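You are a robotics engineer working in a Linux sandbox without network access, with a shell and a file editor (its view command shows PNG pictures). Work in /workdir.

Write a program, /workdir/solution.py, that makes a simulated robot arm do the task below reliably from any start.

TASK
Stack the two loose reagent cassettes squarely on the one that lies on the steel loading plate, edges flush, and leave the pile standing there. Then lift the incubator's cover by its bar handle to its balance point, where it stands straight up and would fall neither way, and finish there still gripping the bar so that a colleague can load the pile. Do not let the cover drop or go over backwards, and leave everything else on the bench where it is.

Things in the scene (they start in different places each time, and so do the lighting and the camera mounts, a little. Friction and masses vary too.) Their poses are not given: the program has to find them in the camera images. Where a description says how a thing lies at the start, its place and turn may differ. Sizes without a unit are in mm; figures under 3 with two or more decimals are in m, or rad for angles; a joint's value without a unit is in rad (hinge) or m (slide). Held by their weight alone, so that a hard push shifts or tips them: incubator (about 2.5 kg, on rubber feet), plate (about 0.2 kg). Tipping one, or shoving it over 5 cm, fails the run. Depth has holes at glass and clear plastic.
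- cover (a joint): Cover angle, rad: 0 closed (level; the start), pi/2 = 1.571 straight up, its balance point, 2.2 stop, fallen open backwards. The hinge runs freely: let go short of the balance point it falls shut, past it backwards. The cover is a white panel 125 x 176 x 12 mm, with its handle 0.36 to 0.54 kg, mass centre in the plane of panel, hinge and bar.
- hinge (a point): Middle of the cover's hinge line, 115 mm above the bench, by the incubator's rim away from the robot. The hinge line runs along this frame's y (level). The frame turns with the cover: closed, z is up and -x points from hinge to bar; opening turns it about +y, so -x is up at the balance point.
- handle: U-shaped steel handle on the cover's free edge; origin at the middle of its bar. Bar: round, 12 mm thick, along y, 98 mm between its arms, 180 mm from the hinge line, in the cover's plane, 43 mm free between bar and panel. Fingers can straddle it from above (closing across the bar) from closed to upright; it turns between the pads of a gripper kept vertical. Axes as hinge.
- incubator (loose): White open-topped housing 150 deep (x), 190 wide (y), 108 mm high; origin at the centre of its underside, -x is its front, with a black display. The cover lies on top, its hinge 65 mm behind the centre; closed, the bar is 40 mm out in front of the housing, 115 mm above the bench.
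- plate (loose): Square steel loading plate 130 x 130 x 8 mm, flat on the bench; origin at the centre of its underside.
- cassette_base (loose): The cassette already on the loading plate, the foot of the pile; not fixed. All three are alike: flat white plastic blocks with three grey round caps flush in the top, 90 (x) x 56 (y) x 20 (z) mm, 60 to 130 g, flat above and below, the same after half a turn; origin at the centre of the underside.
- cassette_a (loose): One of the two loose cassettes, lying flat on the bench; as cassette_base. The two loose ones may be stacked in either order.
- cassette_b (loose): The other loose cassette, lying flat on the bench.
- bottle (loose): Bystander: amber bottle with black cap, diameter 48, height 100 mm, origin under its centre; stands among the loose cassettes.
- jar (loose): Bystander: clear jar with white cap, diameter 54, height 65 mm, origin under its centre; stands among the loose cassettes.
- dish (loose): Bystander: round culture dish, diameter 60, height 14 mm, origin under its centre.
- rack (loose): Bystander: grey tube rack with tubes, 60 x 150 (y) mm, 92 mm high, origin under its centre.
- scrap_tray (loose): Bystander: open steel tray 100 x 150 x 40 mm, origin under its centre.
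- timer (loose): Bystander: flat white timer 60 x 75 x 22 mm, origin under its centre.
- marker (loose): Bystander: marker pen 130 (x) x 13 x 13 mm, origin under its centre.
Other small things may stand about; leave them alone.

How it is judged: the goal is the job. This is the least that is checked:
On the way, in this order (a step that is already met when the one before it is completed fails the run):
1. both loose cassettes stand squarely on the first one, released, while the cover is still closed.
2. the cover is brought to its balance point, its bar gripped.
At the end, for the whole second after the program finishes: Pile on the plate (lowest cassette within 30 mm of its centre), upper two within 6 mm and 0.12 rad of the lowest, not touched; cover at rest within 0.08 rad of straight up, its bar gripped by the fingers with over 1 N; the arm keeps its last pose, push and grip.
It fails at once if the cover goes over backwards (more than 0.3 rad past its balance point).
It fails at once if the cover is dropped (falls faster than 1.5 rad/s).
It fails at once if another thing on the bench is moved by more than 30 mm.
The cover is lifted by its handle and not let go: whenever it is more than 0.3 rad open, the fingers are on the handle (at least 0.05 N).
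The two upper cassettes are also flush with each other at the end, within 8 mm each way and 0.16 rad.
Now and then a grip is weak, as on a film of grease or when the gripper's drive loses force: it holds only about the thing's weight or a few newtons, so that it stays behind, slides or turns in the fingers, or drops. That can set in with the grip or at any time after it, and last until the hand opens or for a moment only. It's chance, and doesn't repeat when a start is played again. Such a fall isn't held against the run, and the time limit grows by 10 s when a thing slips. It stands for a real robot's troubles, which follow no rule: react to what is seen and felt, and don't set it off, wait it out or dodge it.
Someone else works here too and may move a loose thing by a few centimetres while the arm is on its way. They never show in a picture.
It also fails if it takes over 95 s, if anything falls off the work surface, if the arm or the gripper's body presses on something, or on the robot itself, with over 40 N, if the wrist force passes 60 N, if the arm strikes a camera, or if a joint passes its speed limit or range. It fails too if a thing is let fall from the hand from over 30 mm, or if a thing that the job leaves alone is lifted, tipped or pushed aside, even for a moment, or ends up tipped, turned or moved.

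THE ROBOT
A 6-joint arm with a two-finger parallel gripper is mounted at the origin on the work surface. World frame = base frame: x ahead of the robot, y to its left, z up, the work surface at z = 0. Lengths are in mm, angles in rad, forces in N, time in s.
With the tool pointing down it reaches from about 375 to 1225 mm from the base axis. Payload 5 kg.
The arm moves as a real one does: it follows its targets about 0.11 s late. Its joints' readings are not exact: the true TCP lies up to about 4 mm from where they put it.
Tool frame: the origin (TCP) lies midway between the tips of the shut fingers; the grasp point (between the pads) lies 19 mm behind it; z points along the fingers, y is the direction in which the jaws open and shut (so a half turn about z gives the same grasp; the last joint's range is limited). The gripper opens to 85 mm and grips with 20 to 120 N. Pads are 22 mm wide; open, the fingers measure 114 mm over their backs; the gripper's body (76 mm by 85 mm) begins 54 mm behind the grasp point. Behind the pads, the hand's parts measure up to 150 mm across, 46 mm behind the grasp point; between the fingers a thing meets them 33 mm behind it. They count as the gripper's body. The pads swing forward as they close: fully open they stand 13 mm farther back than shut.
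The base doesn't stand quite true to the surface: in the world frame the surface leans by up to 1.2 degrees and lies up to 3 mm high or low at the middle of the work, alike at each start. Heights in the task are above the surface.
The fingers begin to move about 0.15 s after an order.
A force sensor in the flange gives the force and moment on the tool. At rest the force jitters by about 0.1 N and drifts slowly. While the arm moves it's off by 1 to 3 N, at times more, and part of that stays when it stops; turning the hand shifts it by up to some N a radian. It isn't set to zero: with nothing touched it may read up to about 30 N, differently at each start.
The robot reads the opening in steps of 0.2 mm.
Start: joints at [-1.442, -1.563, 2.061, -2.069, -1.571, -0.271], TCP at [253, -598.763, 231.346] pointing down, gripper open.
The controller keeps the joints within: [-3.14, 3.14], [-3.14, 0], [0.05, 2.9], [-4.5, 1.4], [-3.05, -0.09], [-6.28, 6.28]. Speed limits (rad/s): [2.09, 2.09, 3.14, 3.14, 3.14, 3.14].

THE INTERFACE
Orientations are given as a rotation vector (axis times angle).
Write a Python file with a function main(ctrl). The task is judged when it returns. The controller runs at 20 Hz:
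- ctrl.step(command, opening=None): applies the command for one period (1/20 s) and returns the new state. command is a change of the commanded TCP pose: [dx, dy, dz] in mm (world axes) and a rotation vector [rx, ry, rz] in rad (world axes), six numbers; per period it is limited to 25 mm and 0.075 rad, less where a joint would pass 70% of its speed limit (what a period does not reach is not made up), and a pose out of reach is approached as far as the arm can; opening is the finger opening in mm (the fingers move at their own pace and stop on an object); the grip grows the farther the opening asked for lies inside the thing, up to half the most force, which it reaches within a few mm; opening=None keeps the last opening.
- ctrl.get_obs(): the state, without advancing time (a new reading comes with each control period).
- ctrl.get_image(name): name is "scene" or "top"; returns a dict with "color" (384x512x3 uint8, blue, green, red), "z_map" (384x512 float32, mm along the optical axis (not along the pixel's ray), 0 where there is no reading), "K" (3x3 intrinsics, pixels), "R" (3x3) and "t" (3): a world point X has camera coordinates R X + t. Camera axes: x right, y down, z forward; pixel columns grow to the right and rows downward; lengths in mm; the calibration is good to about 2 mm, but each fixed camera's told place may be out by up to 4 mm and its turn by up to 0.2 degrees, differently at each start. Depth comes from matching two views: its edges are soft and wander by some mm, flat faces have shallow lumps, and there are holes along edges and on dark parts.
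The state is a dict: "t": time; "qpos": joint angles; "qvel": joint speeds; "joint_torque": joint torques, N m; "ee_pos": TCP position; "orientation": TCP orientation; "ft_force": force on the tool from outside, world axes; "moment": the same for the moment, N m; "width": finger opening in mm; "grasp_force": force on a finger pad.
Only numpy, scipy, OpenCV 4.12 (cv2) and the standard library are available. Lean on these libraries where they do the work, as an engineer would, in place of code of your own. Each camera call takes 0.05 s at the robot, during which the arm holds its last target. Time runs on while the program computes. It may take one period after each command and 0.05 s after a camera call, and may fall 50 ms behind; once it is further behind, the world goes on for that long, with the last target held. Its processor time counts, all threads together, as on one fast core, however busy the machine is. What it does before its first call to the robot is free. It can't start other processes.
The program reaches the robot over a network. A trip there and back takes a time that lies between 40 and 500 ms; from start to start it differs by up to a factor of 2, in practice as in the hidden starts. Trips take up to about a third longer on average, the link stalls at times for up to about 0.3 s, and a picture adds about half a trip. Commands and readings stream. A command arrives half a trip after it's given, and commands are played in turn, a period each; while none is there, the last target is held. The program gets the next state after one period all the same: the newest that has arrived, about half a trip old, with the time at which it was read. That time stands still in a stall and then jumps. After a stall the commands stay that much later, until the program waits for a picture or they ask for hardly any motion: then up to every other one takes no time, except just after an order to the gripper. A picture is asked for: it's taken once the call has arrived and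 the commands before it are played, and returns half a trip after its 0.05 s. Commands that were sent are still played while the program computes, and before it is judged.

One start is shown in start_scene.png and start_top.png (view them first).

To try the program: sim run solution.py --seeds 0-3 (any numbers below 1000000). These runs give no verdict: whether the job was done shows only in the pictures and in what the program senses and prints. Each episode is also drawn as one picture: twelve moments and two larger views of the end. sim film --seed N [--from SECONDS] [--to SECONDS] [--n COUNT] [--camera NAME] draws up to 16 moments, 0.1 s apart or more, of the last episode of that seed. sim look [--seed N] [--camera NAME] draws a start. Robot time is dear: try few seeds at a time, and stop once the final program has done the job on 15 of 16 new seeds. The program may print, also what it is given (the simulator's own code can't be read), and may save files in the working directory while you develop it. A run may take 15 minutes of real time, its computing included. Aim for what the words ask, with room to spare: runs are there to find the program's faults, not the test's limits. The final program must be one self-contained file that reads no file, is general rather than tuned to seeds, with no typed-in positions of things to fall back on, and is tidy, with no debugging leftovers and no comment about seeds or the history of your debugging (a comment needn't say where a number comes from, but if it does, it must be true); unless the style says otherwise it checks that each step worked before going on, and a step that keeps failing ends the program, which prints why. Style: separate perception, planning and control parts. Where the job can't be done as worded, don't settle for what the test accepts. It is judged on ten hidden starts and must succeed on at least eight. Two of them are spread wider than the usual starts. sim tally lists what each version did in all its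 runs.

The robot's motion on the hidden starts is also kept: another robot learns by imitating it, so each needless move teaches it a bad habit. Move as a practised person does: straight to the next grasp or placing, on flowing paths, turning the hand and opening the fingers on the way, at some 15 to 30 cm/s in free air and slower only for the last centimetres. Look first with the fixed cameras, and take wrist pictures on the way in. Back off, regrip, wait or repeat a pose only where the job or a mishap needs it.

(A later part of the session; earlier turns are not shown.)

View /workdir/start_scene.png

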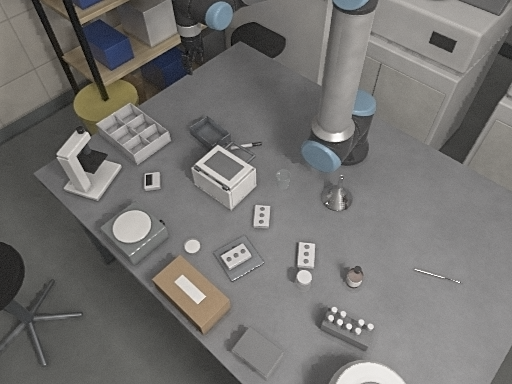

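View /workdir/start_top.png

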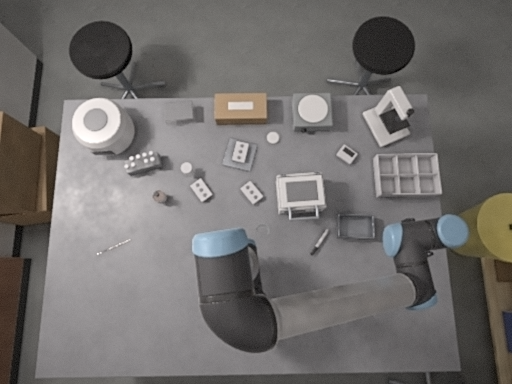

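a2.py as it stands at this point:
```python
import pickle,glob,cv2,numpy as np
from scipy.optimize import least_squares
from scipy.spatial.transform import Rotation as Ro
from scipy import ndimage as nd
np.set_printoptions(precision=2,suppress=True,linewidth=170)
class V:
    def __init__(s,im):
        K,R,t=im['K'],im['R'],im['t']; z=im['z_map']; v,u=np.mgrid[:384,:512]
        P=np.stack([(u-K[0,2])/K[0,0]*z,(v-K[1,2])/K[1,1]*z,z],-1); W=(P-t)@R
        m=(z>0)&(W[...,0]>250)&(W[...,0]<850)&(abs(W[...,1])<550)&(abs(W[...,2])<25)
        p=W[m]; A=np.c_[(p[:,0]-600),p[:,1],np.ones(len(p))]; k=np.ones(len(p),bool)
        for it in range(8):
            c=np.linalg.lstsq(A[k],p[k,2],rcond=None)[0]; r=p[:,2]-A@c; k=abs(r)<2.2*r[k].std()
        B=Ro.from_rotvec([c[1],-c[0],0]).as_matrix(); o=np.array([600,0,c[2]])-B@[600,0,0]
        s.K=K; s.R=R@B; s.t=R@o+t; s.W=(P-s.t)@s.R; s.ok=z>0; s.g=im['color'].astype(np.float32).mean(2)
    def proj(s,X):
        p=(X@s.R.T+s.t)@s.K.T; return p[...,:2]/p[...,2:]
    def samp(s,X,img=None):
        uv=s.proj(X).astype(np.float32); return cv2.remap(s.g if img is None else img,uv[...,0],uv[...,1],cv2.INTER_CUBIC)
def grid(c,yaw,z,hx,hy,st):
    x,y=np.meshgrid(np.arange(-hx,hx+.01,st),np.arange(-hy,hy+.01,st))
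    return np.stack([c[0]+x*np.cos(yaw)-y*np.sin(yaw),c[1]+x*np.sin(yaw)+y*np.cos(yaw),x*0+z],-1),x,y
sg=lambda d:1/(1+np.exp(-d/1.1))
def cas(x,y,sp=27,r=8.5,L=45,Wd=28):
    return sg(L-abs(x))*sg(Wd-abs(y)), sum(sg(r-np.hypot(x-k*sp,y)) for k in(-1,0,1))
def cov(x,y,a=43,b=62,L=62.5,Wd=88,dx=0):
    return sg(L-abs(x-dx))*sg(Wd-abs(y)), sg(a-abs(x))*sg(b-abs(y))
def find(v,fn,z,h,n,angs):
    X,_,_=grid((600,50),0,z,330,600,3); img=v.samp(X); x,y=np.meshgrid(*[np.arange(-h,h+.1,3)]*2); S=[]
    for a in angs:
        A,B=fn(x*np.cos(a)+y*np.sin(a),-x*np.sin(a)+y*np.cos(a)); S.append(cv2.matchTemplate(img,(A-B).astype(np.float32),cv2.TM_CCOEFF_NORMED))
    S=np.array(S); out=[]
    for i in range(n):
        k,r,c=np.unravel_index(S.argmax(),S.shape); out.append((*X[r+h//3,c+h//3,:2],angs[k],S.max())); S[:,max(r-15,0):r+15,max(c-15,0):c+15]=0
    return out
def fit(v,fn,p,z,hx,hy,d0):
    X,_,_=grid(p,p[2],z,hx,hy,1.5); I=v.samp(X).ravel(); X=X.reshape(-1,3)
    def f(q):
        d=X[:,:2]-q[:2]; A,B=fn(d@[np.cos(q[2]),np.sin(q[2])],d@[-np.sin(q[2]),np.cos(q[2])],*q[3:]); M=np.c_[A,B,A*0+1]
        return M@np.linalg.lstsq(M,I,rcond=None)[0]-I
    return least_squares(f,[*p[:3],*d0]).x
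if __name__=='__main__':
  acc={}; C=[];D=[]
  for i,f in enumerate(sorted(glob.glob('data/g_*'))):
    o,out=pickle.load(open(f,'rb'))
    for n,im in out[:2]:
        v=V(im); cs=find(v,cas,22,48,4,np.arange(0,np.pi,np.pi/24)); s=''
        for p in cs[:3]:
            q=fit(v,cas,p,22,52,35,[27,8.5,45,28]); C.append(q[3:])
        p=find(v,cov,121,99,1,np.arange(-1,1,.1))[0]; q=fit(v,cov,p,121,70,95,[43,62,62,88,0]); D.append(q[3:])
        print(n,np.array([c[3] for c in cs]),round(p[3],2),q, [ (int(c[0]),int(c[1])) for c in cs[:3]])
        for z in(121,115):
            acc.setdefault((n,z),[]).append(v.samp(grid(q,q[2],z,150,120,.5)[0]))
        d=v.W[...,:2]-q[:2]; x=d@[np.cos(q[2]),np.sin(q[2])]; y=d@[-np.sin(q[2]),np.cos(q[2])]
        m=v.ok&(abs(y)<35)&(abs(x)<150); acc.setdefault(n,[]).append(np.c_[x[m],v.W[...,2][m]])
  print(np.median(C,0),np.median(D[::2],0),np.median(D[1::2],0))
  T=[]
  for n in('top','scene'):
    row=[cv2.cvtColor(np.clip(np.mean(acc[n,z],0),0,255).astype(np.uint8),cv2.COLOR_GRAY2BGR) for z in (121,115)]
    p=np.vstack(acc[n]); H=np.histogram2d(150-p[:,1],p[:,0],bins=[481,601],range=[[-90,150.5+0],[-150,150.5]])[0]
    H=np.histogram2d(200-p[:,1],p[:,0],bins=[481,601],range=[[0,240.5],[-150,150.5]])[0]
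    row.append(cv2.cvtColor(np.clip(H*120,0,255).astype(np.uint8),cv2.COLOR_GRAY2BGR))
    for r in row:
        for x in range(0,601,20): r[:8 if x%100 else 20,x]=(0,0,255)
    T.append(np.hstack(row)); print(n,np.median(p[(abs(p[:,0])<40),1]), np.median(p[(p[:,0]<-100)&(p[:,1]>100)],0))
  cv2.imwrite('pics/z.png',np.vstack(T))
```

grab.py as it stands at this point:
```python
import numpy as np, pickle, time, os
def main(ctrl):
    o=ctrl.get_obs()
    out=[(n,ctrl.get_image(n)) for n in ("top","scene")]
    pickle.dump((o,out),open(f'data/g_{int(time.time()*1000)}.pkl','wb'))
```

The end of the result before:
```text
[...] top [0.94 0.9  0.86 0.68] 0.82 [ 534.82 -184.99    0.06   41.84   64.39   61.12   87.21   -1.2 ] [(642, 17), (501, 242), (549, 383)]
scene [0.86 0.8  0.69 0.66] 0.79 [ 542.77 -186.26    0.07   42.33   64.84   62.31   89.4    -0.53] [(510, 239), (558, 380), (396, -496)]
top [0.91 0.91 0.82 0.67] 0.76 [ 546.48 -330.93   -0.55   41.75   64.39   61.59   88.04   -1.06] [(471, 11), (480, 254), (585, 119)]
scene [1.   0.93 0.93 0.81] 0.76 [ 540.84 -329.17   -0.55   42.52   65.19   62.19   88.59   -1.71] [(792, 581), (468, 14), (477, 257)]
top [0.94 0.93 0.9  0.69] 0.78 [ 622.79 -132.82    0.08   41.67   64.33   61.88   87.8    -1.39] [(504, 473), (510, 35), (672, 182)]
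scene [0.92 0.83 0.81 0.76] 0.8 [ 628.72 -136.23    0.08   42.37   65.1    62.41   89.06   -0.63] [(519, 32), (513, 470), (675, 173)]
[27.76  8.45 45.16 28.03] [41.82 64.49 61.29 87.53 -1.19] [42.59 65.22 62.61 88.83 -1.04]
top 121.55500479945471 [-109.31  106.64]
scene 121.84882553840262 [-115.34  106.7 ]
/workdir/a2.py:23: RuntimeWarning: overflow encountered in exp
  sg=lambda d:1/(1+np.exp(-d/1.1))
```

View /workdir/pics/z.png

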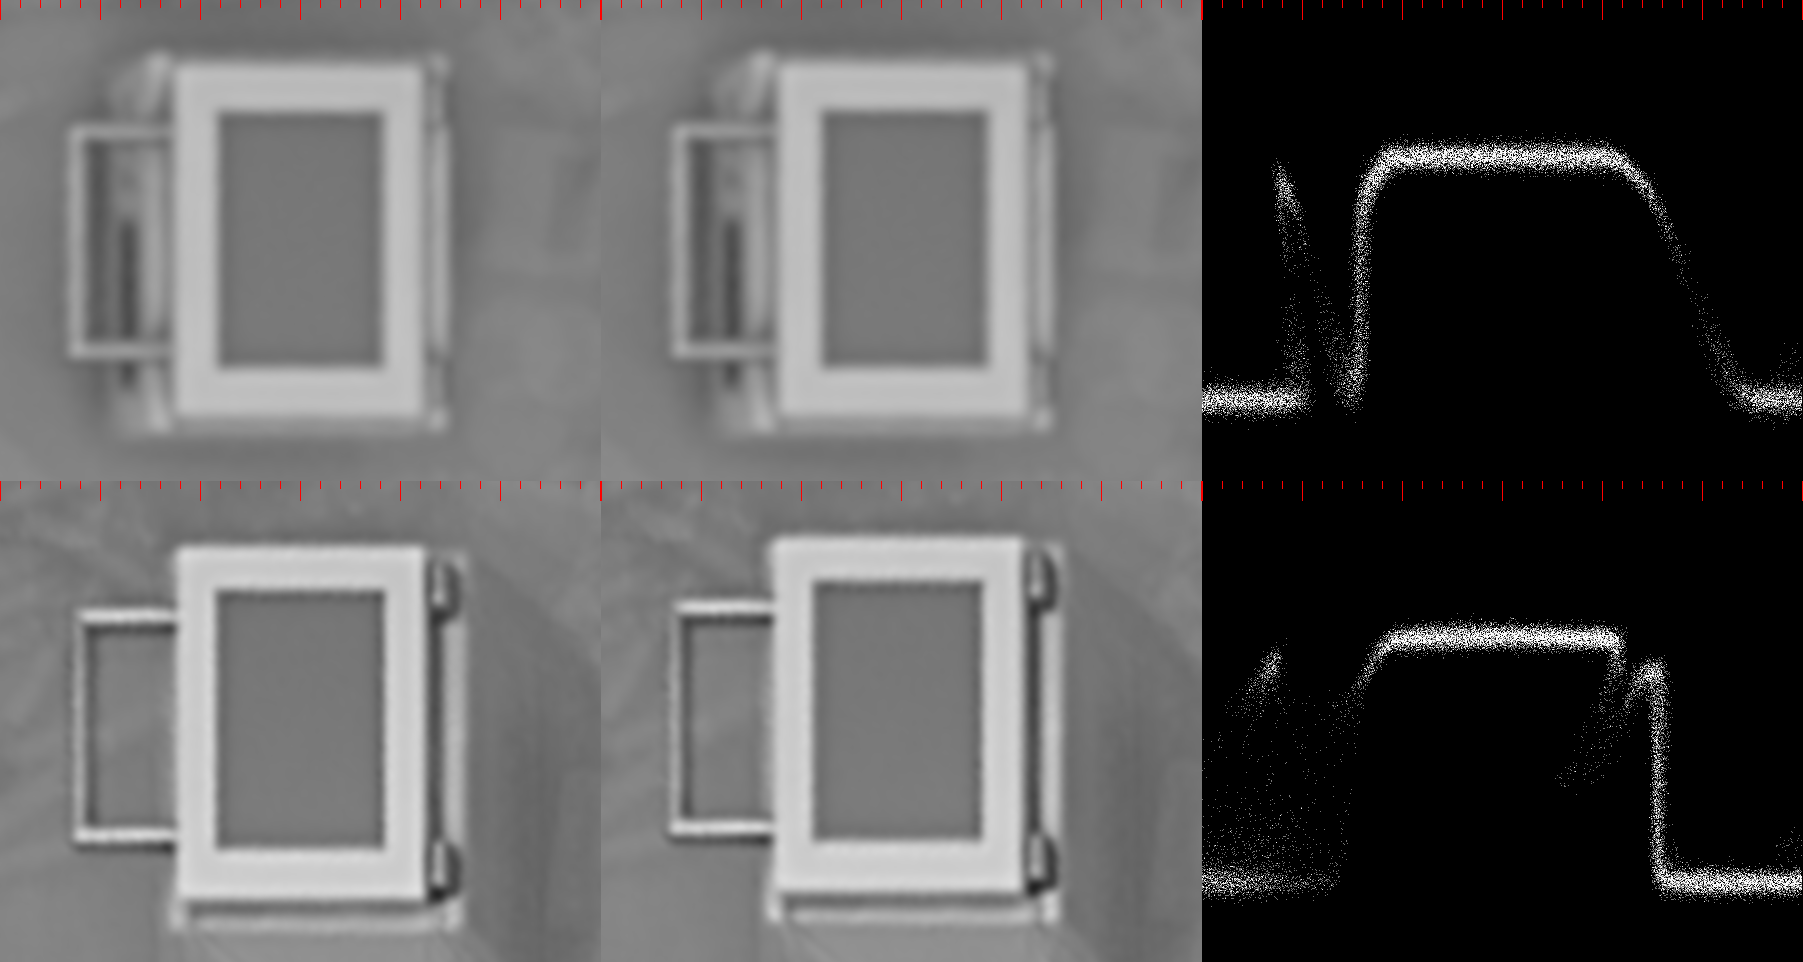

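```bash
cd /workdir; cat > logwrap.py <<'E'


# ---- development logging wrapper
_main = main
def main(ctrl):
    import pickle, time, traceback
    log = []
    class W:
        def step(s, c, opening=None):
            o = ctrl.step(c, opening=opening); log.append(('step', np.array(c), opening, o, time.process_time())); return o
        def get_obs(s):
            o = ctrl.get_obs(); log.append(('obs', o)); return o
        def get_image(s, n):
            t0 = time.process_time(); im = ctrl.get_image(n); log.append(('img', n, im, ctrl.get_obs(), time.process_time())); return im
    name = f'data/r_{int(time.time()*1000)}.pkl'
    try:
        _main(W())
    except Exception:
        print(traceback.format_exc())
    finally:
        print('LOG', name); pickle.dump(log, open(name, 'wb'))
E
python3 - <<'E'
s=open('a2.py').read().split("if __name__")[0]
s=s.replace("s.K=K;","s.B=B; s.o=o; s.K=K;")
s+='''
def main(ctrl):
    o=ctrl.get_obs()
    v=V(ctrl.get_image('top')); v2=V(ctrl.get_image('scene'))
    B=Ro.from_rotvec([-.0123,-.0163,0]); O=np.array([600,0,3.])-B.apply([600,0,0])
    cs=find(v,cas,22,48,3,np.arange(0,np.pi,np.pi/24)); cs=sorted(cs,key=lambda c:-c[0])
    P=[(fit(v,cas,p,z,52,35,[27,8.5,45,28])[:3]+fit(v2,cas,p,z,52,35,[27,8.5,45,28])[:3])/2 for p,z in zip(cs,(28,20,20))]
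    p=find(v,cov,121,99,1,np.arange(-1,1,.1))[0]; q=(fit(v,cov,p,121,70,95,[43,62,62,88,0])[:3]+fit(v2,cov,p,121,70,95,[43,62,62,88,0])[:3])/2
    print(P,q)
    S=dict(p=B.inv().apply(o['ee_pos']-O),R=B.inv()*Ro.from_rotvec(o['orientation']))
    def step(p,R,op=None):
        c=np.r_[B.apply(p-S['p']),B.apply((R*S['R'].inv()).as_rotvec())]; S['p']=p; S['R']=R; return ctrl.step(c,opening=op)
    def go(p,yaw=None,T=1.,op=None):
        p0,R0=S['p'],S['R']; d=np.zeros(3)
        if yaw is not None:
            d=min([(Ro.from_euler('xz',[np.pi,yaw+k])*R0.inv()).as_rotvec() for k in(0,np.pi)],key=np.linalg.norm)
        n=int(T*20)
        for i in range(1,n+1):
            s=.5-.5*np.cos(np.pi*i/n); o=step(p0+(np.array(p)-p0)*s,Ro.from_rotvec(d*s)*R0,op)
        return o
    def pics():
        go(S['p'],T=.2); ctrl.get_image('scene'); ctrl.get_image('top')
    b=P[0]
    go([480,-200,230],T=2)
    for k,a in enumerate(P[1:2]):
        go([a[0],a[1],150],a[2],2); go([a[0],a[1],70],T=.7); pics(); go([a[0],a[1],4],T=.8); go(S['p'],T=1.2,op=48); pics()
        go([a[0],a[1],110],T=.8); go([b[0],b[1],110],b[2],1.5); pics(); go([b[0],b[1],65],T=.6); pics(); go([b[0],b[1],36],T=.6); pics()
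        o=go(S['p'],T=.3); f0=o['ft_force']
        for i in range(30):
            o=step(S['p']-[0,0,.2],S['R'])
            if o['ft_force'][2]-f0[2]>5: break
        go(S['p'],T=.6); go(S['p'],T=.6,op=66); go([b[0],b[1],170],T=1); pics()
    u=np.array([np.cos(q[2]),np.sin(q[2]),0]); bar=np.array([q[0],q[1],115])-111.5*u
    go(bar+[0,0,45],q[2]+np.pi/2,2,op=34); pics(); go(bar-[0,0,19],T=.8); pics()
    go(S['p'],T=1.2,op=6); pics()
    for i in range(1,81):
        a=np.pi/2*(.5-.5*np.cos(np.pi*i/80)); step(bar+u*180*(1-np.cos(a))+[0,0,180*np.sin(a)-19],S['R'])
    go(S['p'],T=.6); pics()
'''
open('exp.py','w').write(s+open('logwrap.py').read())
E
sim run exp.py --seeds 0; ls pics
```

```text
seed 0: ran (31.54 s, 0.48 s of it while the program computed)
  peaks (forces smoothed over 0.04 s; joint_speed as a share of its limit): {'wrist_N': 39.67, 'joint_speed': 0.43}
  printed:
    [array([595.63, 219.99,   2.08]), array([438.66, 160.58,   0.14]), array([435.53, 314.67,   0.1 ])] [ 557.83 -298.15   -0.21]
    LOG data/r_1799219401334.pkl
seed 0 drawn, picture: /workdir/pics/film_19_0.png
1 run
all.png
film_19_0.png
v0.png
v1.png
v2.png
z.png
```

```bash
cd /workdir; cat > a3.py <<'E'
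import pickle,glob,cv2,numpy as np,sys
np.set_printoptions(precision=1,suppress=True,linewidth=200)
L=pickle.load(open(sorted(glob.glob('data/r_*'))[0],'rb'))
T=[];p=L[0][1]['ee_pos'].copy(); f0=L[0][1]['ft_force'];n=0
for e in L:
    if e[0]=='step':
        p+=e[1][:3]; o=e[3]; n+=1
        if n>95 and (n%4==0 or 110<n<140 or 215<n<260 or 335<n<365): print(n,round(o['t'],2),p,o['ee_pos']-p,o['ft_force']-f0,e[2],round(o['width'],1),round(o['grasp_force'],1))
    if e[0]=='img':
        print(e[1],e[3]['t'])
        if e[1]=='scene' and n:
            im=e[2]; u=im['K']@(im['R']@p+im['t']); u=(u[:2]/u[2]).astype(int)
            sl=(slice(u[1]-50,u[1]+30),slice(u[0]-40,u[0]+40))
            K,R,t=im['K'],im['R'],im['t']; z=im['z_map']; v,uu=np.mgrid[:384,:512]
            W=(np.stack([(uu-K[0,2])/K[0,0]*z,(v-K[1,2])/K[1,1]*z,z],-1)-t)@R
            h=cv2.applyColorMap(np.clip(W[...,2],0,255).astype(np.uint8),cv2.COLORMAP_TURBO); h[z==0]=0
            T.append(np.hstack([cv2.resize(im['color'][sl],None,fx=5,fy=5,interpolation=cv2.INTER_CUBIC),cv2.resize(h[sl],None,fx=5,fy=5,interpolation=cv2.INTER_NEAREST)[:,75:325]]))
while len(T)%3: T.append(T[0]*0)
cv2.imwrite('pics/z.png',np.vstack([np.hstack(T[i:i+3]) for i in range(0,len(T),3)]))
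E
python3 a3.py
```

View /workdir/pics/z.png

View /workdir/pics/film_19_0.png

```text
top 0.1667
scene 0.4167
96 5.62 [437.6 161.4  68.4] [-0.3  0.1 10. ] [-6.6 -2.7 -1.3] None 85.5 0.0
scene 5.9583
top 6.225
100 6.33 [437.6 161.4  65.9] [-0.   0.   2.5] [-6.2 -2.9 -0.1] None 85.5 0.0
104 6.52 [437.9 161.2  48. ] [-0.2  0.2 18.9] [-6.8 -3.2  0.4] None 85.5 0.0
108 6.72 [438.3 160.9  22.8] [-0.2  0.4 30. ] [-6.  -3.3  0.9] None 85.5 0.0
111 6.88 [438.5 160.7   8. ] [-0.3  0.3 25.7] [-6.  -2.9  1. ] None 85.5 0.0
112 6.91 [438.6 160.6   4.9] [-0.3  0.3 24.7] [-7.1 -2.6  0.3] None 85.5 0.0
113 6.96 [438.6 160.6   3. ] [-0.2  0.3 20.9] [-6.9 -3.4  0.1] None 85.5 0.0
114 7.03 [438.6 160.6   2.4] [-0.2  0.2 13.6] [-5.8 -3.9 -0.3] None 85.5 0.0
115 7.08 [438.6 160.6   2.4] [-0.2  0.1  9.8] [-6.3 -2.8  0.1] 48 85.5 0.0
116 7.11 [438.6 160.6   2.4] [-0.2  0.1  7.2] [-6.7 -2.3  0. ] 48 85.5 0.0
117 7.17 [438.6 160.6   2.4] [-0.2  0.   3.3] [-6.5 -2.5 -0.4] 48 85.5 0.0
118 7.23 [438.6 160.6   2.4] [-0.2 -0.   1.3] [-6.  -2.3 -0.8] 48 85.5 0.0
119 7.28 [438.6 160.6   2.4] [-0.2 -0.   0.4] [-5.8 -2.9 -0.5] 48 85.5 0.0
120 7.31 [438.6 160.6   2.4] [-0.1 -0.   0.2] [-5.9 -3.2 -0.5] 48 85.5 0.0
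121 7.38 [438.6 160.6   2.4] [-0.1 -0.   0. ] [-5.8 -3.2 -0.3] 48 79.9 0.0
122 7.42 [438.6 160.6   2.4] [-0. -0. -0.] [-6.3 -3.2 -0.4] 48 74.4 0.0
123 7.47 [438.6 160.6   2.4] [-0. -0. -0.] [-6.  -3.3 -0.4] 48 66.2 0.0
124 7.53 [438.6 160.6   2.4] [-0. -0. -0.] [-6.1 -2.5 -0.2] 48 59.1 0.0
125 7.58 [438.6 160.6   2.4] [0.6 0.  0.4] [-8.4 -2.6 11.4] 48 54.6 61.6
126 7.62 [438.6 160.6   2.4] [0.6 0.  0.4] [-7.  -2.6  9.7] 48 54.6 61.8
127 7.67 [438.6 160.6   2.4] [0.6 0.  0.4] [-6.9 -2.6  9.9] 48 54.6 61.8
128 7.72 [438.6 160.6   2.4] [0.6 0.  0.4] [-7.  -2.7  9.9] 48 54.6 61.8
129 7.78 [438.6 160.6   2.4] [0.6 0.  0.4] [-6.8 -2.6  9.5] 48 54.6 61.8
130 7.83 [438.6 160.6   2.4] [0.6 0.  0.4] [-6.9 -2.6  9.7] 48 54.6 61.8
131 7.86 [438.6 160.6   2.4] [0.6 0.  0.4] [-7.  -2.7  9.8] 48 54.6 61.8
132 7.92 [438.6 160.6   2.4] [0.6 0.  0.4] [-6.9 -2.4  9.8] 48 54.6 61.8
133 7.98 [438.6 160.6   2.4] [0.6 0.  0.4] [-6.8 -2.6  9.6] 48 54.6 61.8
134 8.03 [438.6 160.6   2.4] [0.6 0.  0.4] [-7.  -2.7  9.7] 48 54.6 61.8
135 8.07 [438.6 160.6   2.4] [0.6 0.  0.4] [-6.7 -2.5  9.8] 48 54.6 61.8
136 8.11 [438.6 160.6   2.4] [0.6 0.  0.4] [-6.7 -2.6  9.7] 48 54.6 61.8
137 8.18 [438.6 160.6   2.4] [0.6 0.  0.4] [-6.8 -2.5  9.8] 48 54.6 61.8
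138 8.22 [438.6 160.6   2.4] [0.6 0.  0.4] [-6.8 -2.7  9.9] 48 54.6 61.8
139 8.28 [438.6 160.6   2.4] [0.6 0.  0.4] [-6.7 -2.5  9.7] None 54.6 61.8
140 8.32 [438.6 160.6   2.4] [0.6 0.  0.4] [-6.9 -2.8  9.7] None 54.6 61.8
scene 8.7083
top 8.925
144 9.03 [438.6 160.6   6.4] [ 0.7 -0.  -3.6] [-6.8 -2.6  9.9] None 54.6 61.8
148 9.22 [438.1 161.   35.1] [  0.3  -0.4 -29.8] [-6.8 -3.3 -2.6] None 54.4 63.2
152 9.43 [437.4 161.5  75.7] [  0.6  -0.6 -48.3] [-6.5 -2.8 -1.5] None 54.4 63.3
156 9.62 [437.  161.9 104.3] [  0.8  -0.5 -41.3] [-4.7 -2.9 -0.2] None 54.4 63.3
160 9.82 [438.6 162.6 108.4] [ -1.3  -0.8 -12.4] [-5.8 -2.8 -1.1] None 54.4 63.3
164 10.03 [451.9 167.6 108.5] [-14.2  -5.4  -0.5] [-7.4 -2.7 -2.5] None 54.4 63.3
168 10.22 [476.1 176.8 108.8] [-29.9 -11.2  -0.4] [-7.7 -2.8 -1.7] None 54.4 63.2
172 10.41 [507.2 188.5 109.2] [-41.3 -15.6  -0.5] [-7.4 -1.7 -1. ] None 54.4 63.2
176 10.62 [539.6 200.8 109.6] [-42.4 -16.1  -0.5] [-4.1 -2.1 -1.2] None 54.4 63.2
180 10.82 [567.9 211.5 109.9] [-39.6 -15.   -0.4] [-4.4 -2.1 -1.3] None 54.4 63.2
184 11.03 [587.1 218.8 110.1] [-26.4 -10.   -0.3] [-1.9 -0.6 -1.2] None 54.4 63.2
188 11.22 [593.9 221.3 110.2] [-12.8  -4.9  -0.2] [-2.4  0.8 -2.9] None 54.4 63.2
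192 11.43 [593.9 221.3 110.2] [-1.3 -0.5 -0.1] [-0.4 -0.4 -2.4] None 54.4 63.2
scene 11.6917
top 11.925
196 12.1 [594.  221.2  99. ] [-0.2  0.1 11.1] [-1.1  0.1 -1.3] None 54.4 63.2
200 12.32 [594.4 220.9  76.5] [-0.2  0.3 24.6] [-0.5  0.7 -0.6] None 54.4 63.2
204 12.51 [594.6 220.8  65.2] [-0.3  0.2 15.3] [-0.9  1.4 -1.8] None 54.4 63.2
208 12.72 [594.6 220.8  65.2] [-0.3 -0.   0.7] [-0.8  0.3 -1.5] None 54.4 63.3
scene 12.975
top 13.2
212 13.42 [594.7 220.7  58. ] [-0.2  0.1  7.1] [-0.7  0.6 -0.7] None 54.4 63.3
216 13.62 [594.9 220.5  43.5] [-0.2  0.2 15.4] [-1.1  0.3 -1.5] None 54.4 63.3
217 13.66 [595.  220.5  40.5] [-0.2  0.2 15.7] [-1.  -0.  -0.9] None 54.4 63.3
218 13.7 [595.  220.4  38.2] [-0.2  0.2 15.1] [-0.7  0.  -1.1] None 54.4 63.3
219 13.76 [595.1 220.4  36.7] [-0.3  0.2 12.5] [-0.7  0.2 -1.3] None 54.4 63.3
220 13.82 [595.1 220.4  36.2] [-0.2  0.1  8.6] [-1.4  0.2 -1.6] None 54.4 63.3
221 13.87 [595.1 220.4  36.2] [-0.3  0.1  6.2] [-1.7  0.6 -0.9] None 54.4 63.3
222 13.92 [595.1 220.4  36.2] [-0.2  0.   3.9] [-1.6 -0.3 -1.5] None 54.4 63.3
223 13.97 [595.1 220.4  36.2] [-0.2 -0.   1.8] [-1.9  0.4 -0.3] None 54.4 63.3
224 14.03 [595.1 220.4  36.2] [-0.2 -0.   0.7] [-1.   0.3 -1.6] None 54.4 63.3
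scene 14.2833
top 14.525
225 14.58 [595.1 220.4  36.2] [-0.1 -0.  -0.1] [-0.9  0.6 -1.2] None 54.4 63.3
226 14.63 [595.1 220.4  36.2] [-0.1 -0.  -0.1] [-1.   0.2 -1. ] None 54.4 63.3
227 14.68 [595.1 220.4  36.2] [-0.1 -0.  -0.1] [-1.   0.4 -1.1] None 54.4 63.3
228 14.71 [595.1 220.4  36.2] [-0.1 -0.  -0.1] [-0.9  0.4 -1. ] None 54.4 63.3
229 14.78 [595.1 220.4  36.2] [-0.1 -0.  -0.1] [-0.9  0.4 -1.1] None 54.4 63.3
230 14.82 [595.1 220.4  36.2] [-0.1 -0.  -0.1] [-1.   0.4 -1.1] None 54.4 63.3
231 14.87 [595.1 220.4  36. ] [-0.1 -0.   0.1] [-1.1  0.5 -1.1] None 54.4 63.3
232 14.92 [595.1 220.4  35.8] [-0.1 -0.   0.3] [-0.9  0.3 -1.1] None 54.4 63.3
233 14.97 [595.1 220.4  35.6] [-0.1 -0.   0.5] [-1.   0.4 -1. ] None 54.4 63.3
234 15.03 [595.1 220.4  35.4] [-0.1  0.   0.7] [-1.1  0.3 -0.9] None 54.4 63.3
235 15.08 [595.1 220.4  35.2] [-0.1  0.   0.8] [-1.2  0.5 -0.9] None 54.4 63.3
236 15.12 [595.1 220.4  35. ] [-0.1  0.   0.9] [-1.3  0.4 -0.8] None 54.4 63.3
237 15.18 [595.1 220.4  34.8] [-0.1  0.   0.9] [-1.3  0.2 -0.7] None 54.4 63.3
238 15.23 [595.1 220.4  34.6] [-0.1  0.   0.8] [-0.9 -0.1 -0.9] None 54.4 63.3
239 15.28 [595.1 220.4  34.4] [-0.1  0.   0.9] [-1.   0.  -0.9] None 54.4 63.3
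240 15.33 [595.1 220.4  34.2] [-0.1  0.   0.8] [-1.   0.2 -1. ] None 54.4 63.3
241 15.38 [595.1 220.4  34. ] [-0.1  0.   0.9] [-0.9 -0.2 -1. ] None 54.4 63.3
242 15.42 [595.1 220.4  33.8] [-0.1  0.   0.9] [-1.4 -0.1 -1. ] None 54.4 63.3
243 15.47 [595.1 220.4  33.6] [-0.1  0.   0.9] [-1.2 -0.1 -1.2] None 54.4 63.3
244 15.52 [595.1 220.4  33.4] [-0.1  0.   0.9] [-1.4 -0.3 -1.1] None 54.4 63.3
245 15.56 [595.1 220.4  33.2] [-0.1  0.   0.9] [-1.2 -0.5 -1.1] None 54.4 63.3
246 15.62 [595.1 220.4  33. ] [-0.1  0.   0.9] [-0.4 -0.2 -0.9] None 54.4 63.3
247 15.67 [595.1 220.4  32.8] [-0.1  0.   0.9] [-0.4  0.  -1.4] None 54.4 63.3
248 15.72 [595.1 220.4  32.6] [-0.1  0.   0.9] [-0.2  0.2 -1.1] None 54.4 63.3
249 15.77 [595.1 220.4  32.4] [-0.1  0.   0.9] [-0.8  0.3  0.1] None 54.4 63.4
250 15.83 [595.1 220.4  32.2] [0.1 0.  1. ] [-2.1  0.3  4.6] None 54.4 63.9
251 15.88 [595.1 220.4  32.2] [0.2 0.  1. ] [-2.8  0.2  7.4] None 54.4 64.3
252 15.91 [595.1 220.4  32.2] [0.3 0.  1. ] [-3.5  0.6  8.7] None 54.4 64.4
253 15.96 [595.1 220.4  32.2] [0.4 0.1 0.9] [-3.5  0.4 11.1] None 54.4 64.7
254 16.0 [595.1 220.4  32.2] [0.6 0.1 0.9] [-3.9  0.4 13.6] None 54.4 65.0
255 16.07 [595.1 220.4  32.2] [0.8 0.1 0.9] [-4.2  0.3 15.3] None 54.4 65.1
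256 16.13 [595.1 220.4  32.2] [0.8 0.1 0.8] [-4.4  0.3 15.3] None 54.4 65.2
257 16.18 [595.1 220.4  32.2] [0.8 0.1 0.9] [-4.4  0.3 15.3] None 54.4 65.2
258 16.22 [595.1 220.4  32.2] [0.9 0.1 0.9] [-4.3  0.3 15.3] None 54.4 65.2
259 16.27 [595.1 220.4  32.2] [0.9 0.1 0.9] [-4.3  0.3 15.3] None 54.4 65.2
260 16.32 [595.1 220.4  32.2] [0.9 0.1 0.8] [-4.5  0.4 15.2] None 54.4 65.2
264 16.52 [595.1 220.4  32.2] [0.8 0.1 0.8] [-4.3  0.5 15.3] 66 54.4 65.2
268 16.71 [595.1 220.4  32.2] [0.9 0.1 0.8] [-4.1  0.4 15.3] 66 54.4 65.2
272 16.93 [595.1 220.4  32.2] [0. 0. 0.] [-0.4  0.1 -0.1] 66 65.9 0.0
276 17.12 [595.1 220.4  35.6] [ 0.1 -0.  -3.4] [-0.5  0.  -0.1] None 65.9 0.0
280 17.32 [594.7 220.7  60.7] [  0.3  -0.3 -27.4] [-0.9  0.1 -1.2] None 65.9 0.0
284 17.52 [594.  221.2 101.2] [  0.6  -0.7 -51.1] [-1.   1.5 -2.7] None 65.9 0.0
288 17.71 [593.3 221.7 141.8] [  1.   -0.7 -58.9] [-2.1  0.4 -0.9] None 65.9 0.0
292 17.92 [592.9 222.  166.8] [  0.9  -0.5 -40.3] [-0.4  1.5 -0.2] None 65.9 0.0
296 18.11 [592.9 222.1 170.2] [  0.5  -0.1 -12.3] [-1.1  0.3 -0.2] None 65.9 0.0
scene 18.5333
top 18.75
300 18.87 [592.  219.  170.1] [0.9 3.  0. ] [-0.5 -0.3 -0.4] 34 65.9 0.0
304 19.06 [584.9 195.1 169.8] [ 7.4 24.8  0.3] [-0.3  0.6 -0.5] 34 64.6 0.0
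308 19.26 [571.4 149.6 169.3] [15.  50.5  0.6] [-1.5  1.2 -0.7] 34 35.5 0.0
312 19.47 [552.9  87.  168.5] [21.4 71.3  1. ] [-1.1  1.  -0.7] 34 34.0 0.0
316 19.68 [531.   13.5 167.5] [24.9 82.4  1.2] [-0.1  1.3 -1.5] 34 34.0 0.0
320 19.88 [508.1 -63.9 166.5] [26.6 87.6  1.2] [-0.7 -1.  -1.7] 34 34.0 0.0
324 20.07 [ 486.3 -137.5  165.6] [26.6 87.5  1.2] [ 2.1 -0.3 -1.8] 34 34.0 0.0
328 20.27 [ 467.7 -200.1  164.8] [22.2 72.8  1. ] [ 2.6 -2.  -0.5] 34 34.0 0.0
332 20.48 [ 454.3 -245.5  164.2] [16.5 54.1  0.7] [ 1.7 -1.3  0. ] 34 34.0 0.0
336 20.66 [ 447.2 -269.4  163.9] [10.1 33.3  0.5] [ 3.  -2.1 -1. ] 34 34.0 0.0
337 20.7 [ 446.5 -271.7  163.9] [ 8.4 27.7  0.4] [ 3.3 -1.7 -1.1] 34 34.0 0.0
338 20.76 [ 446.3 -272.5  163.9] [ 5.8 19.   0.3] [ 1.6 -1.9 -1.3] 34 34.0 0.0
339 20.82 [ 446.3 -272.5  163.9] [ 3.3 10.6  0.2] [ 2.2 -2.2 -0. ] None 34.0 0.0
340 20.86 [ 446.3 -272.5  163.9] [2.3 7.5 0.1] [ 2.7 -2.5 -0.1] None 34.0 0.0
341 20.92 [ 446.3 -272.5  163.9] [1.1 3.5 0.1] [ 2.  -2.1 -1.2] None 34.0 0.0
342 20.96 [ 446.3 -272.5  163.9] [0.6 1.8 0. ] [ 3.2 -1.9  0.2] None 34.0 0.0
scene 21.2167
top 21.4333
343 21.47 [ 446.3 -272.5  163.3] [-0.   0.   0.6] [ 2.7 -1.1  0. ] None 34.0 0.0
344 21.53 [ 446.3 -272.5  161.4] [-0.   0.   2.4] [ 2.8 -0.9  0.2] None 34.0 0.0
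345 21.58 [ 446.4 -272.6  158.5] [-0.1  0.1  5.4] [ 2.8 -1.  -0. ] None 34.0 0.0
346 21.64 [ 446.4 -272.6  154.5] [-0.1  0.1  9.2] [ 2.8 -0.7  0.1] None 34.0 0.0
347 21.68 [ 446.5 -272.7  149.7] [-0.2  0.1 13.5] [ 3.  -0.8  0.1] None 34.0 0.0
348 21.73 [ 446.6 -272.7  144.1] [-0.2  0.2 18.1] [ 2.8 -1.1  0.8] None 34.0 0.0
349 21.77 [ 446.7 -272.8  138.1] [-0.3  0.2 22.7] [ 3.3 -0.4  1. ] None 34.0 0.0
350 21.82 [ 446.8 -272.9  131.9] [-0.3  0.2 25.9] [ 3.5 -1.4  0.8] None 34.0 0.0
351 21.88 [ 446.9 -273.   125.6] [-0.3  0.2 28.5] [ 2.7 -2.1  1.1] None 34.0 0.0
352 21.94 [ 447.  -273.   119.6] [-0.3  0.2 28.2] [ 3.2 -0.5  1.2] None 34.0 0.0
353 21.98 [ 447.1 -273.1  114.1] [-0.3  0.2 29.2] [ 2.3 -1.6  0.8] None 34.0 0.0
354 22.03 [ 447.2 -273.2  109.3] [-0.4  0.3 28. ] [ 2.3 -0.8  0.9] None 34.0 0.0
355 22.06 [ 447.2 -273.2  105.3] [-0.4  0.3 29. ] [ 2.8 -1.8  0.6] None 34.0 0.0
356 22.12 [ 447.3 -273.2  102.3] [-0.3  0.2 23.8] [ 3.  -2.   0.1] None 34.0 0.0
357 22.15 [ 447.3 -273.3  100.5] [-0.3  0.2 22.7] [ 2.9 -1.2 -0.4] None 34.0 0.0
358 22.15 [ 447.3 -273.3   99.9] [-0.3  0.2 23.3] [ 2.9 -1.2 -0.4] None 34.0 0.0
359 22.15 [ 447.3 -273.3   99.9] [-0.3  0.2 23.3] [ 2.9 -1.2 -0.4] None 34.0 0.0
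360 22.15 [ 447.3 -273.3   99.9] [-0.3  0.2 23.3] [ 2.9 -1.2 -0.4] None 34.0 0.0
361 22.38 [ 447.3 -273.3   99.9] [-0.2  0.2  3.7] [ 2.9 -0.7 -0.6] None 34.0 0.0
362 22.43 [ 447.3 -273.3   99.9] [-0.2  0.2  2.9] [ 3.2 -1.  -0.1] None 34.0 0.0
scene 22.725
top 22.9333
363 22.99 [ 447.3 -273.3   99.9] [ 0.  0. -0.] [ 3.  -1.4 -0.1] 6 34.0 0.0
364 23.03 [ 447.3 -273.3   99.9] [ 0.  0. -0.] [ 2.8 -1.5 -0.1] 6 34.0 0.0
368 23.23 [ 447.3 -273.3   99.9] [ 0. -0.  0.] [ 2.8 -1.4 -0.1] 6 32.6 0.0
372 23.44 [ 447.3 -273.3   99.9] [ 0.  -0.1  0.1] [ 0.4 -0.9  3.7] 6 10.0 58.4
376 23.62 [ 447.3 -273.3   99.9] [ 0.  -0.1  0.1] [ 0.6 -1.2  3.4] 6 10.0 58.4
380 23.81 [ 447.3 -273.3   99.9] [ 0.  -0.1  0.1] [ 0.6 -1.2  3.5] 6 10.0 58.4
384 24.01 [ 447.3 -273.3   99.9] [ 0.  -0.1  0.1] [ 0.5 -1.4  3.6] 6 10.0 58.4
388 24.06 [ 447.3 -273.3   99.9] [ 0.  -0.1  0.1] [ 0.7 -1.3  3.4] None 10.0 58.4
scene 24.6167
top 24.8583
392 24.94 [ 447.3 -273.3  100.3] [ 0.  -0.1 -0.3] [ 0.8 -1.3  3.3] None 10.0 58.4
396 25.17 [ 447.3 -273.2  103.8] [ 0.  -0.1 -3.5] [ 3.9 -3.8 -3. ] None 10.0 58.3
400 25.34 [ 447.4 -273.2  110.7] [-0.2 -0.1 -8. ] [ 3.4 -3.7 -3.6] None 10.0 58.3
404 25.56 [ 448.1 -273.3  120.7] [ -0.8   0.1 -11.5] [ 3.7 -4.4 -5. ] None 10.0 58.3
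408 25.76 [ 449.9 -273.5  133.6] [ -2.1   0.3 -15.5] [ 3.6 -4.8 -5.5] None 10.0 58.1
412 25.78 [ 453.1 -274.1  148.9] [ -5.3   0.9 -29.5] [ 3.5 -4.7 -6.3] None 10.0 58.1
416 26.16 [ 458.5 -275.1  166. ] [ -8.5   1.7 -30.3] [ 1.9 -6.4 -7.3] None 10.0 58.3
420 26.35 [ 466.2 -276.7  184.2] [-13.3   2.7 -34.6] [-3.5 -3.5 -4.2] None 10.0 58.5
424 26.56 [ 476.6 -278.7  202.4] [-18.    3.9 -35.1] [-5.7 -0.2 -2.3] None 10.0 58.5
428 26.77 [ 489.5 -281.4  219.9] [-22.4   4.9 -33.7] [-4.6 -0.1 -2.4] None 10.0 58.3
432 26.92 [ 504.5 -284.5  235.9] [-29.6   6.4 -36. ] [-6.2  1.2 -1. ] None 10.0 58.4
436 27.16 [ 521.2 -288.   249.7] [-30.7   6.6 -28.6] [-8.1  1.2  2.8] None 10.0 58.6
440 27.36 [ 538.6 -291.7  260.9] [-33.4   7.1 -24.4] [-6.   0.7  1.5] None 10.0 58.3
444 27.55 [ 556.  -295.4  269.5] [-34.9   7.4 -19.9] [-7.   2.   3.8] None 10.0 58.4
448 27.74 [ 572.5 -299.   275.5] [-34.6   7.3 -14.8] [-9.1  1.8  9. ] None 10.0 58.7
452 27.94 [ 587.4 -302.2  279.4] [-31.9   6.6  -9.5] [-13.1   3.6  19.7] None 10.0 59.1
456 28.15 [ 599.9 -304.9  281.6] [-27.    5.4  -4.8] [-9.2  4.9 19.8] None 9.8 61.8
460 28.34 [ 609.7 -307.   282.7] [-22.2   4.3  -1.4] [-9.7  7.5 35.3] None 9.8 64.6
464 28.42 [ 616.4 -308.5  283.1] [-23.6   4.5  -0.2] [-6.9  5.6 31.4] None 9.8 64.7
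468 28.76 [ 619.8 -309.2  283.2] [-8.6  1.3  2.7] [-3.4  7.2 37. ] None 9.8 65.8
472 28.95 [ 620.2 -309.3  283.2] [-3.6  0.2  3. ] [-1.4  6.2 34.9] None 9.8 66.2
476 29.17 [ 620.2 -309.3  283.2] [ 0.7 -0.7  3.3] [-1.   5.8 35.9] None 9.8 66.4
480 29.35 [ 620.2 -309.3  283.2] [ 1.4 -0.9  3.4] [-1.1  6.4 36.2] None 9.8 66.4
484 29.56 [ 620.2 -309.3  283.2] [ 1.4 -0.9  3.4] [-1.3  6.3 35.7] None 9.8 66.4
scene 29.9
top 30.1083
```

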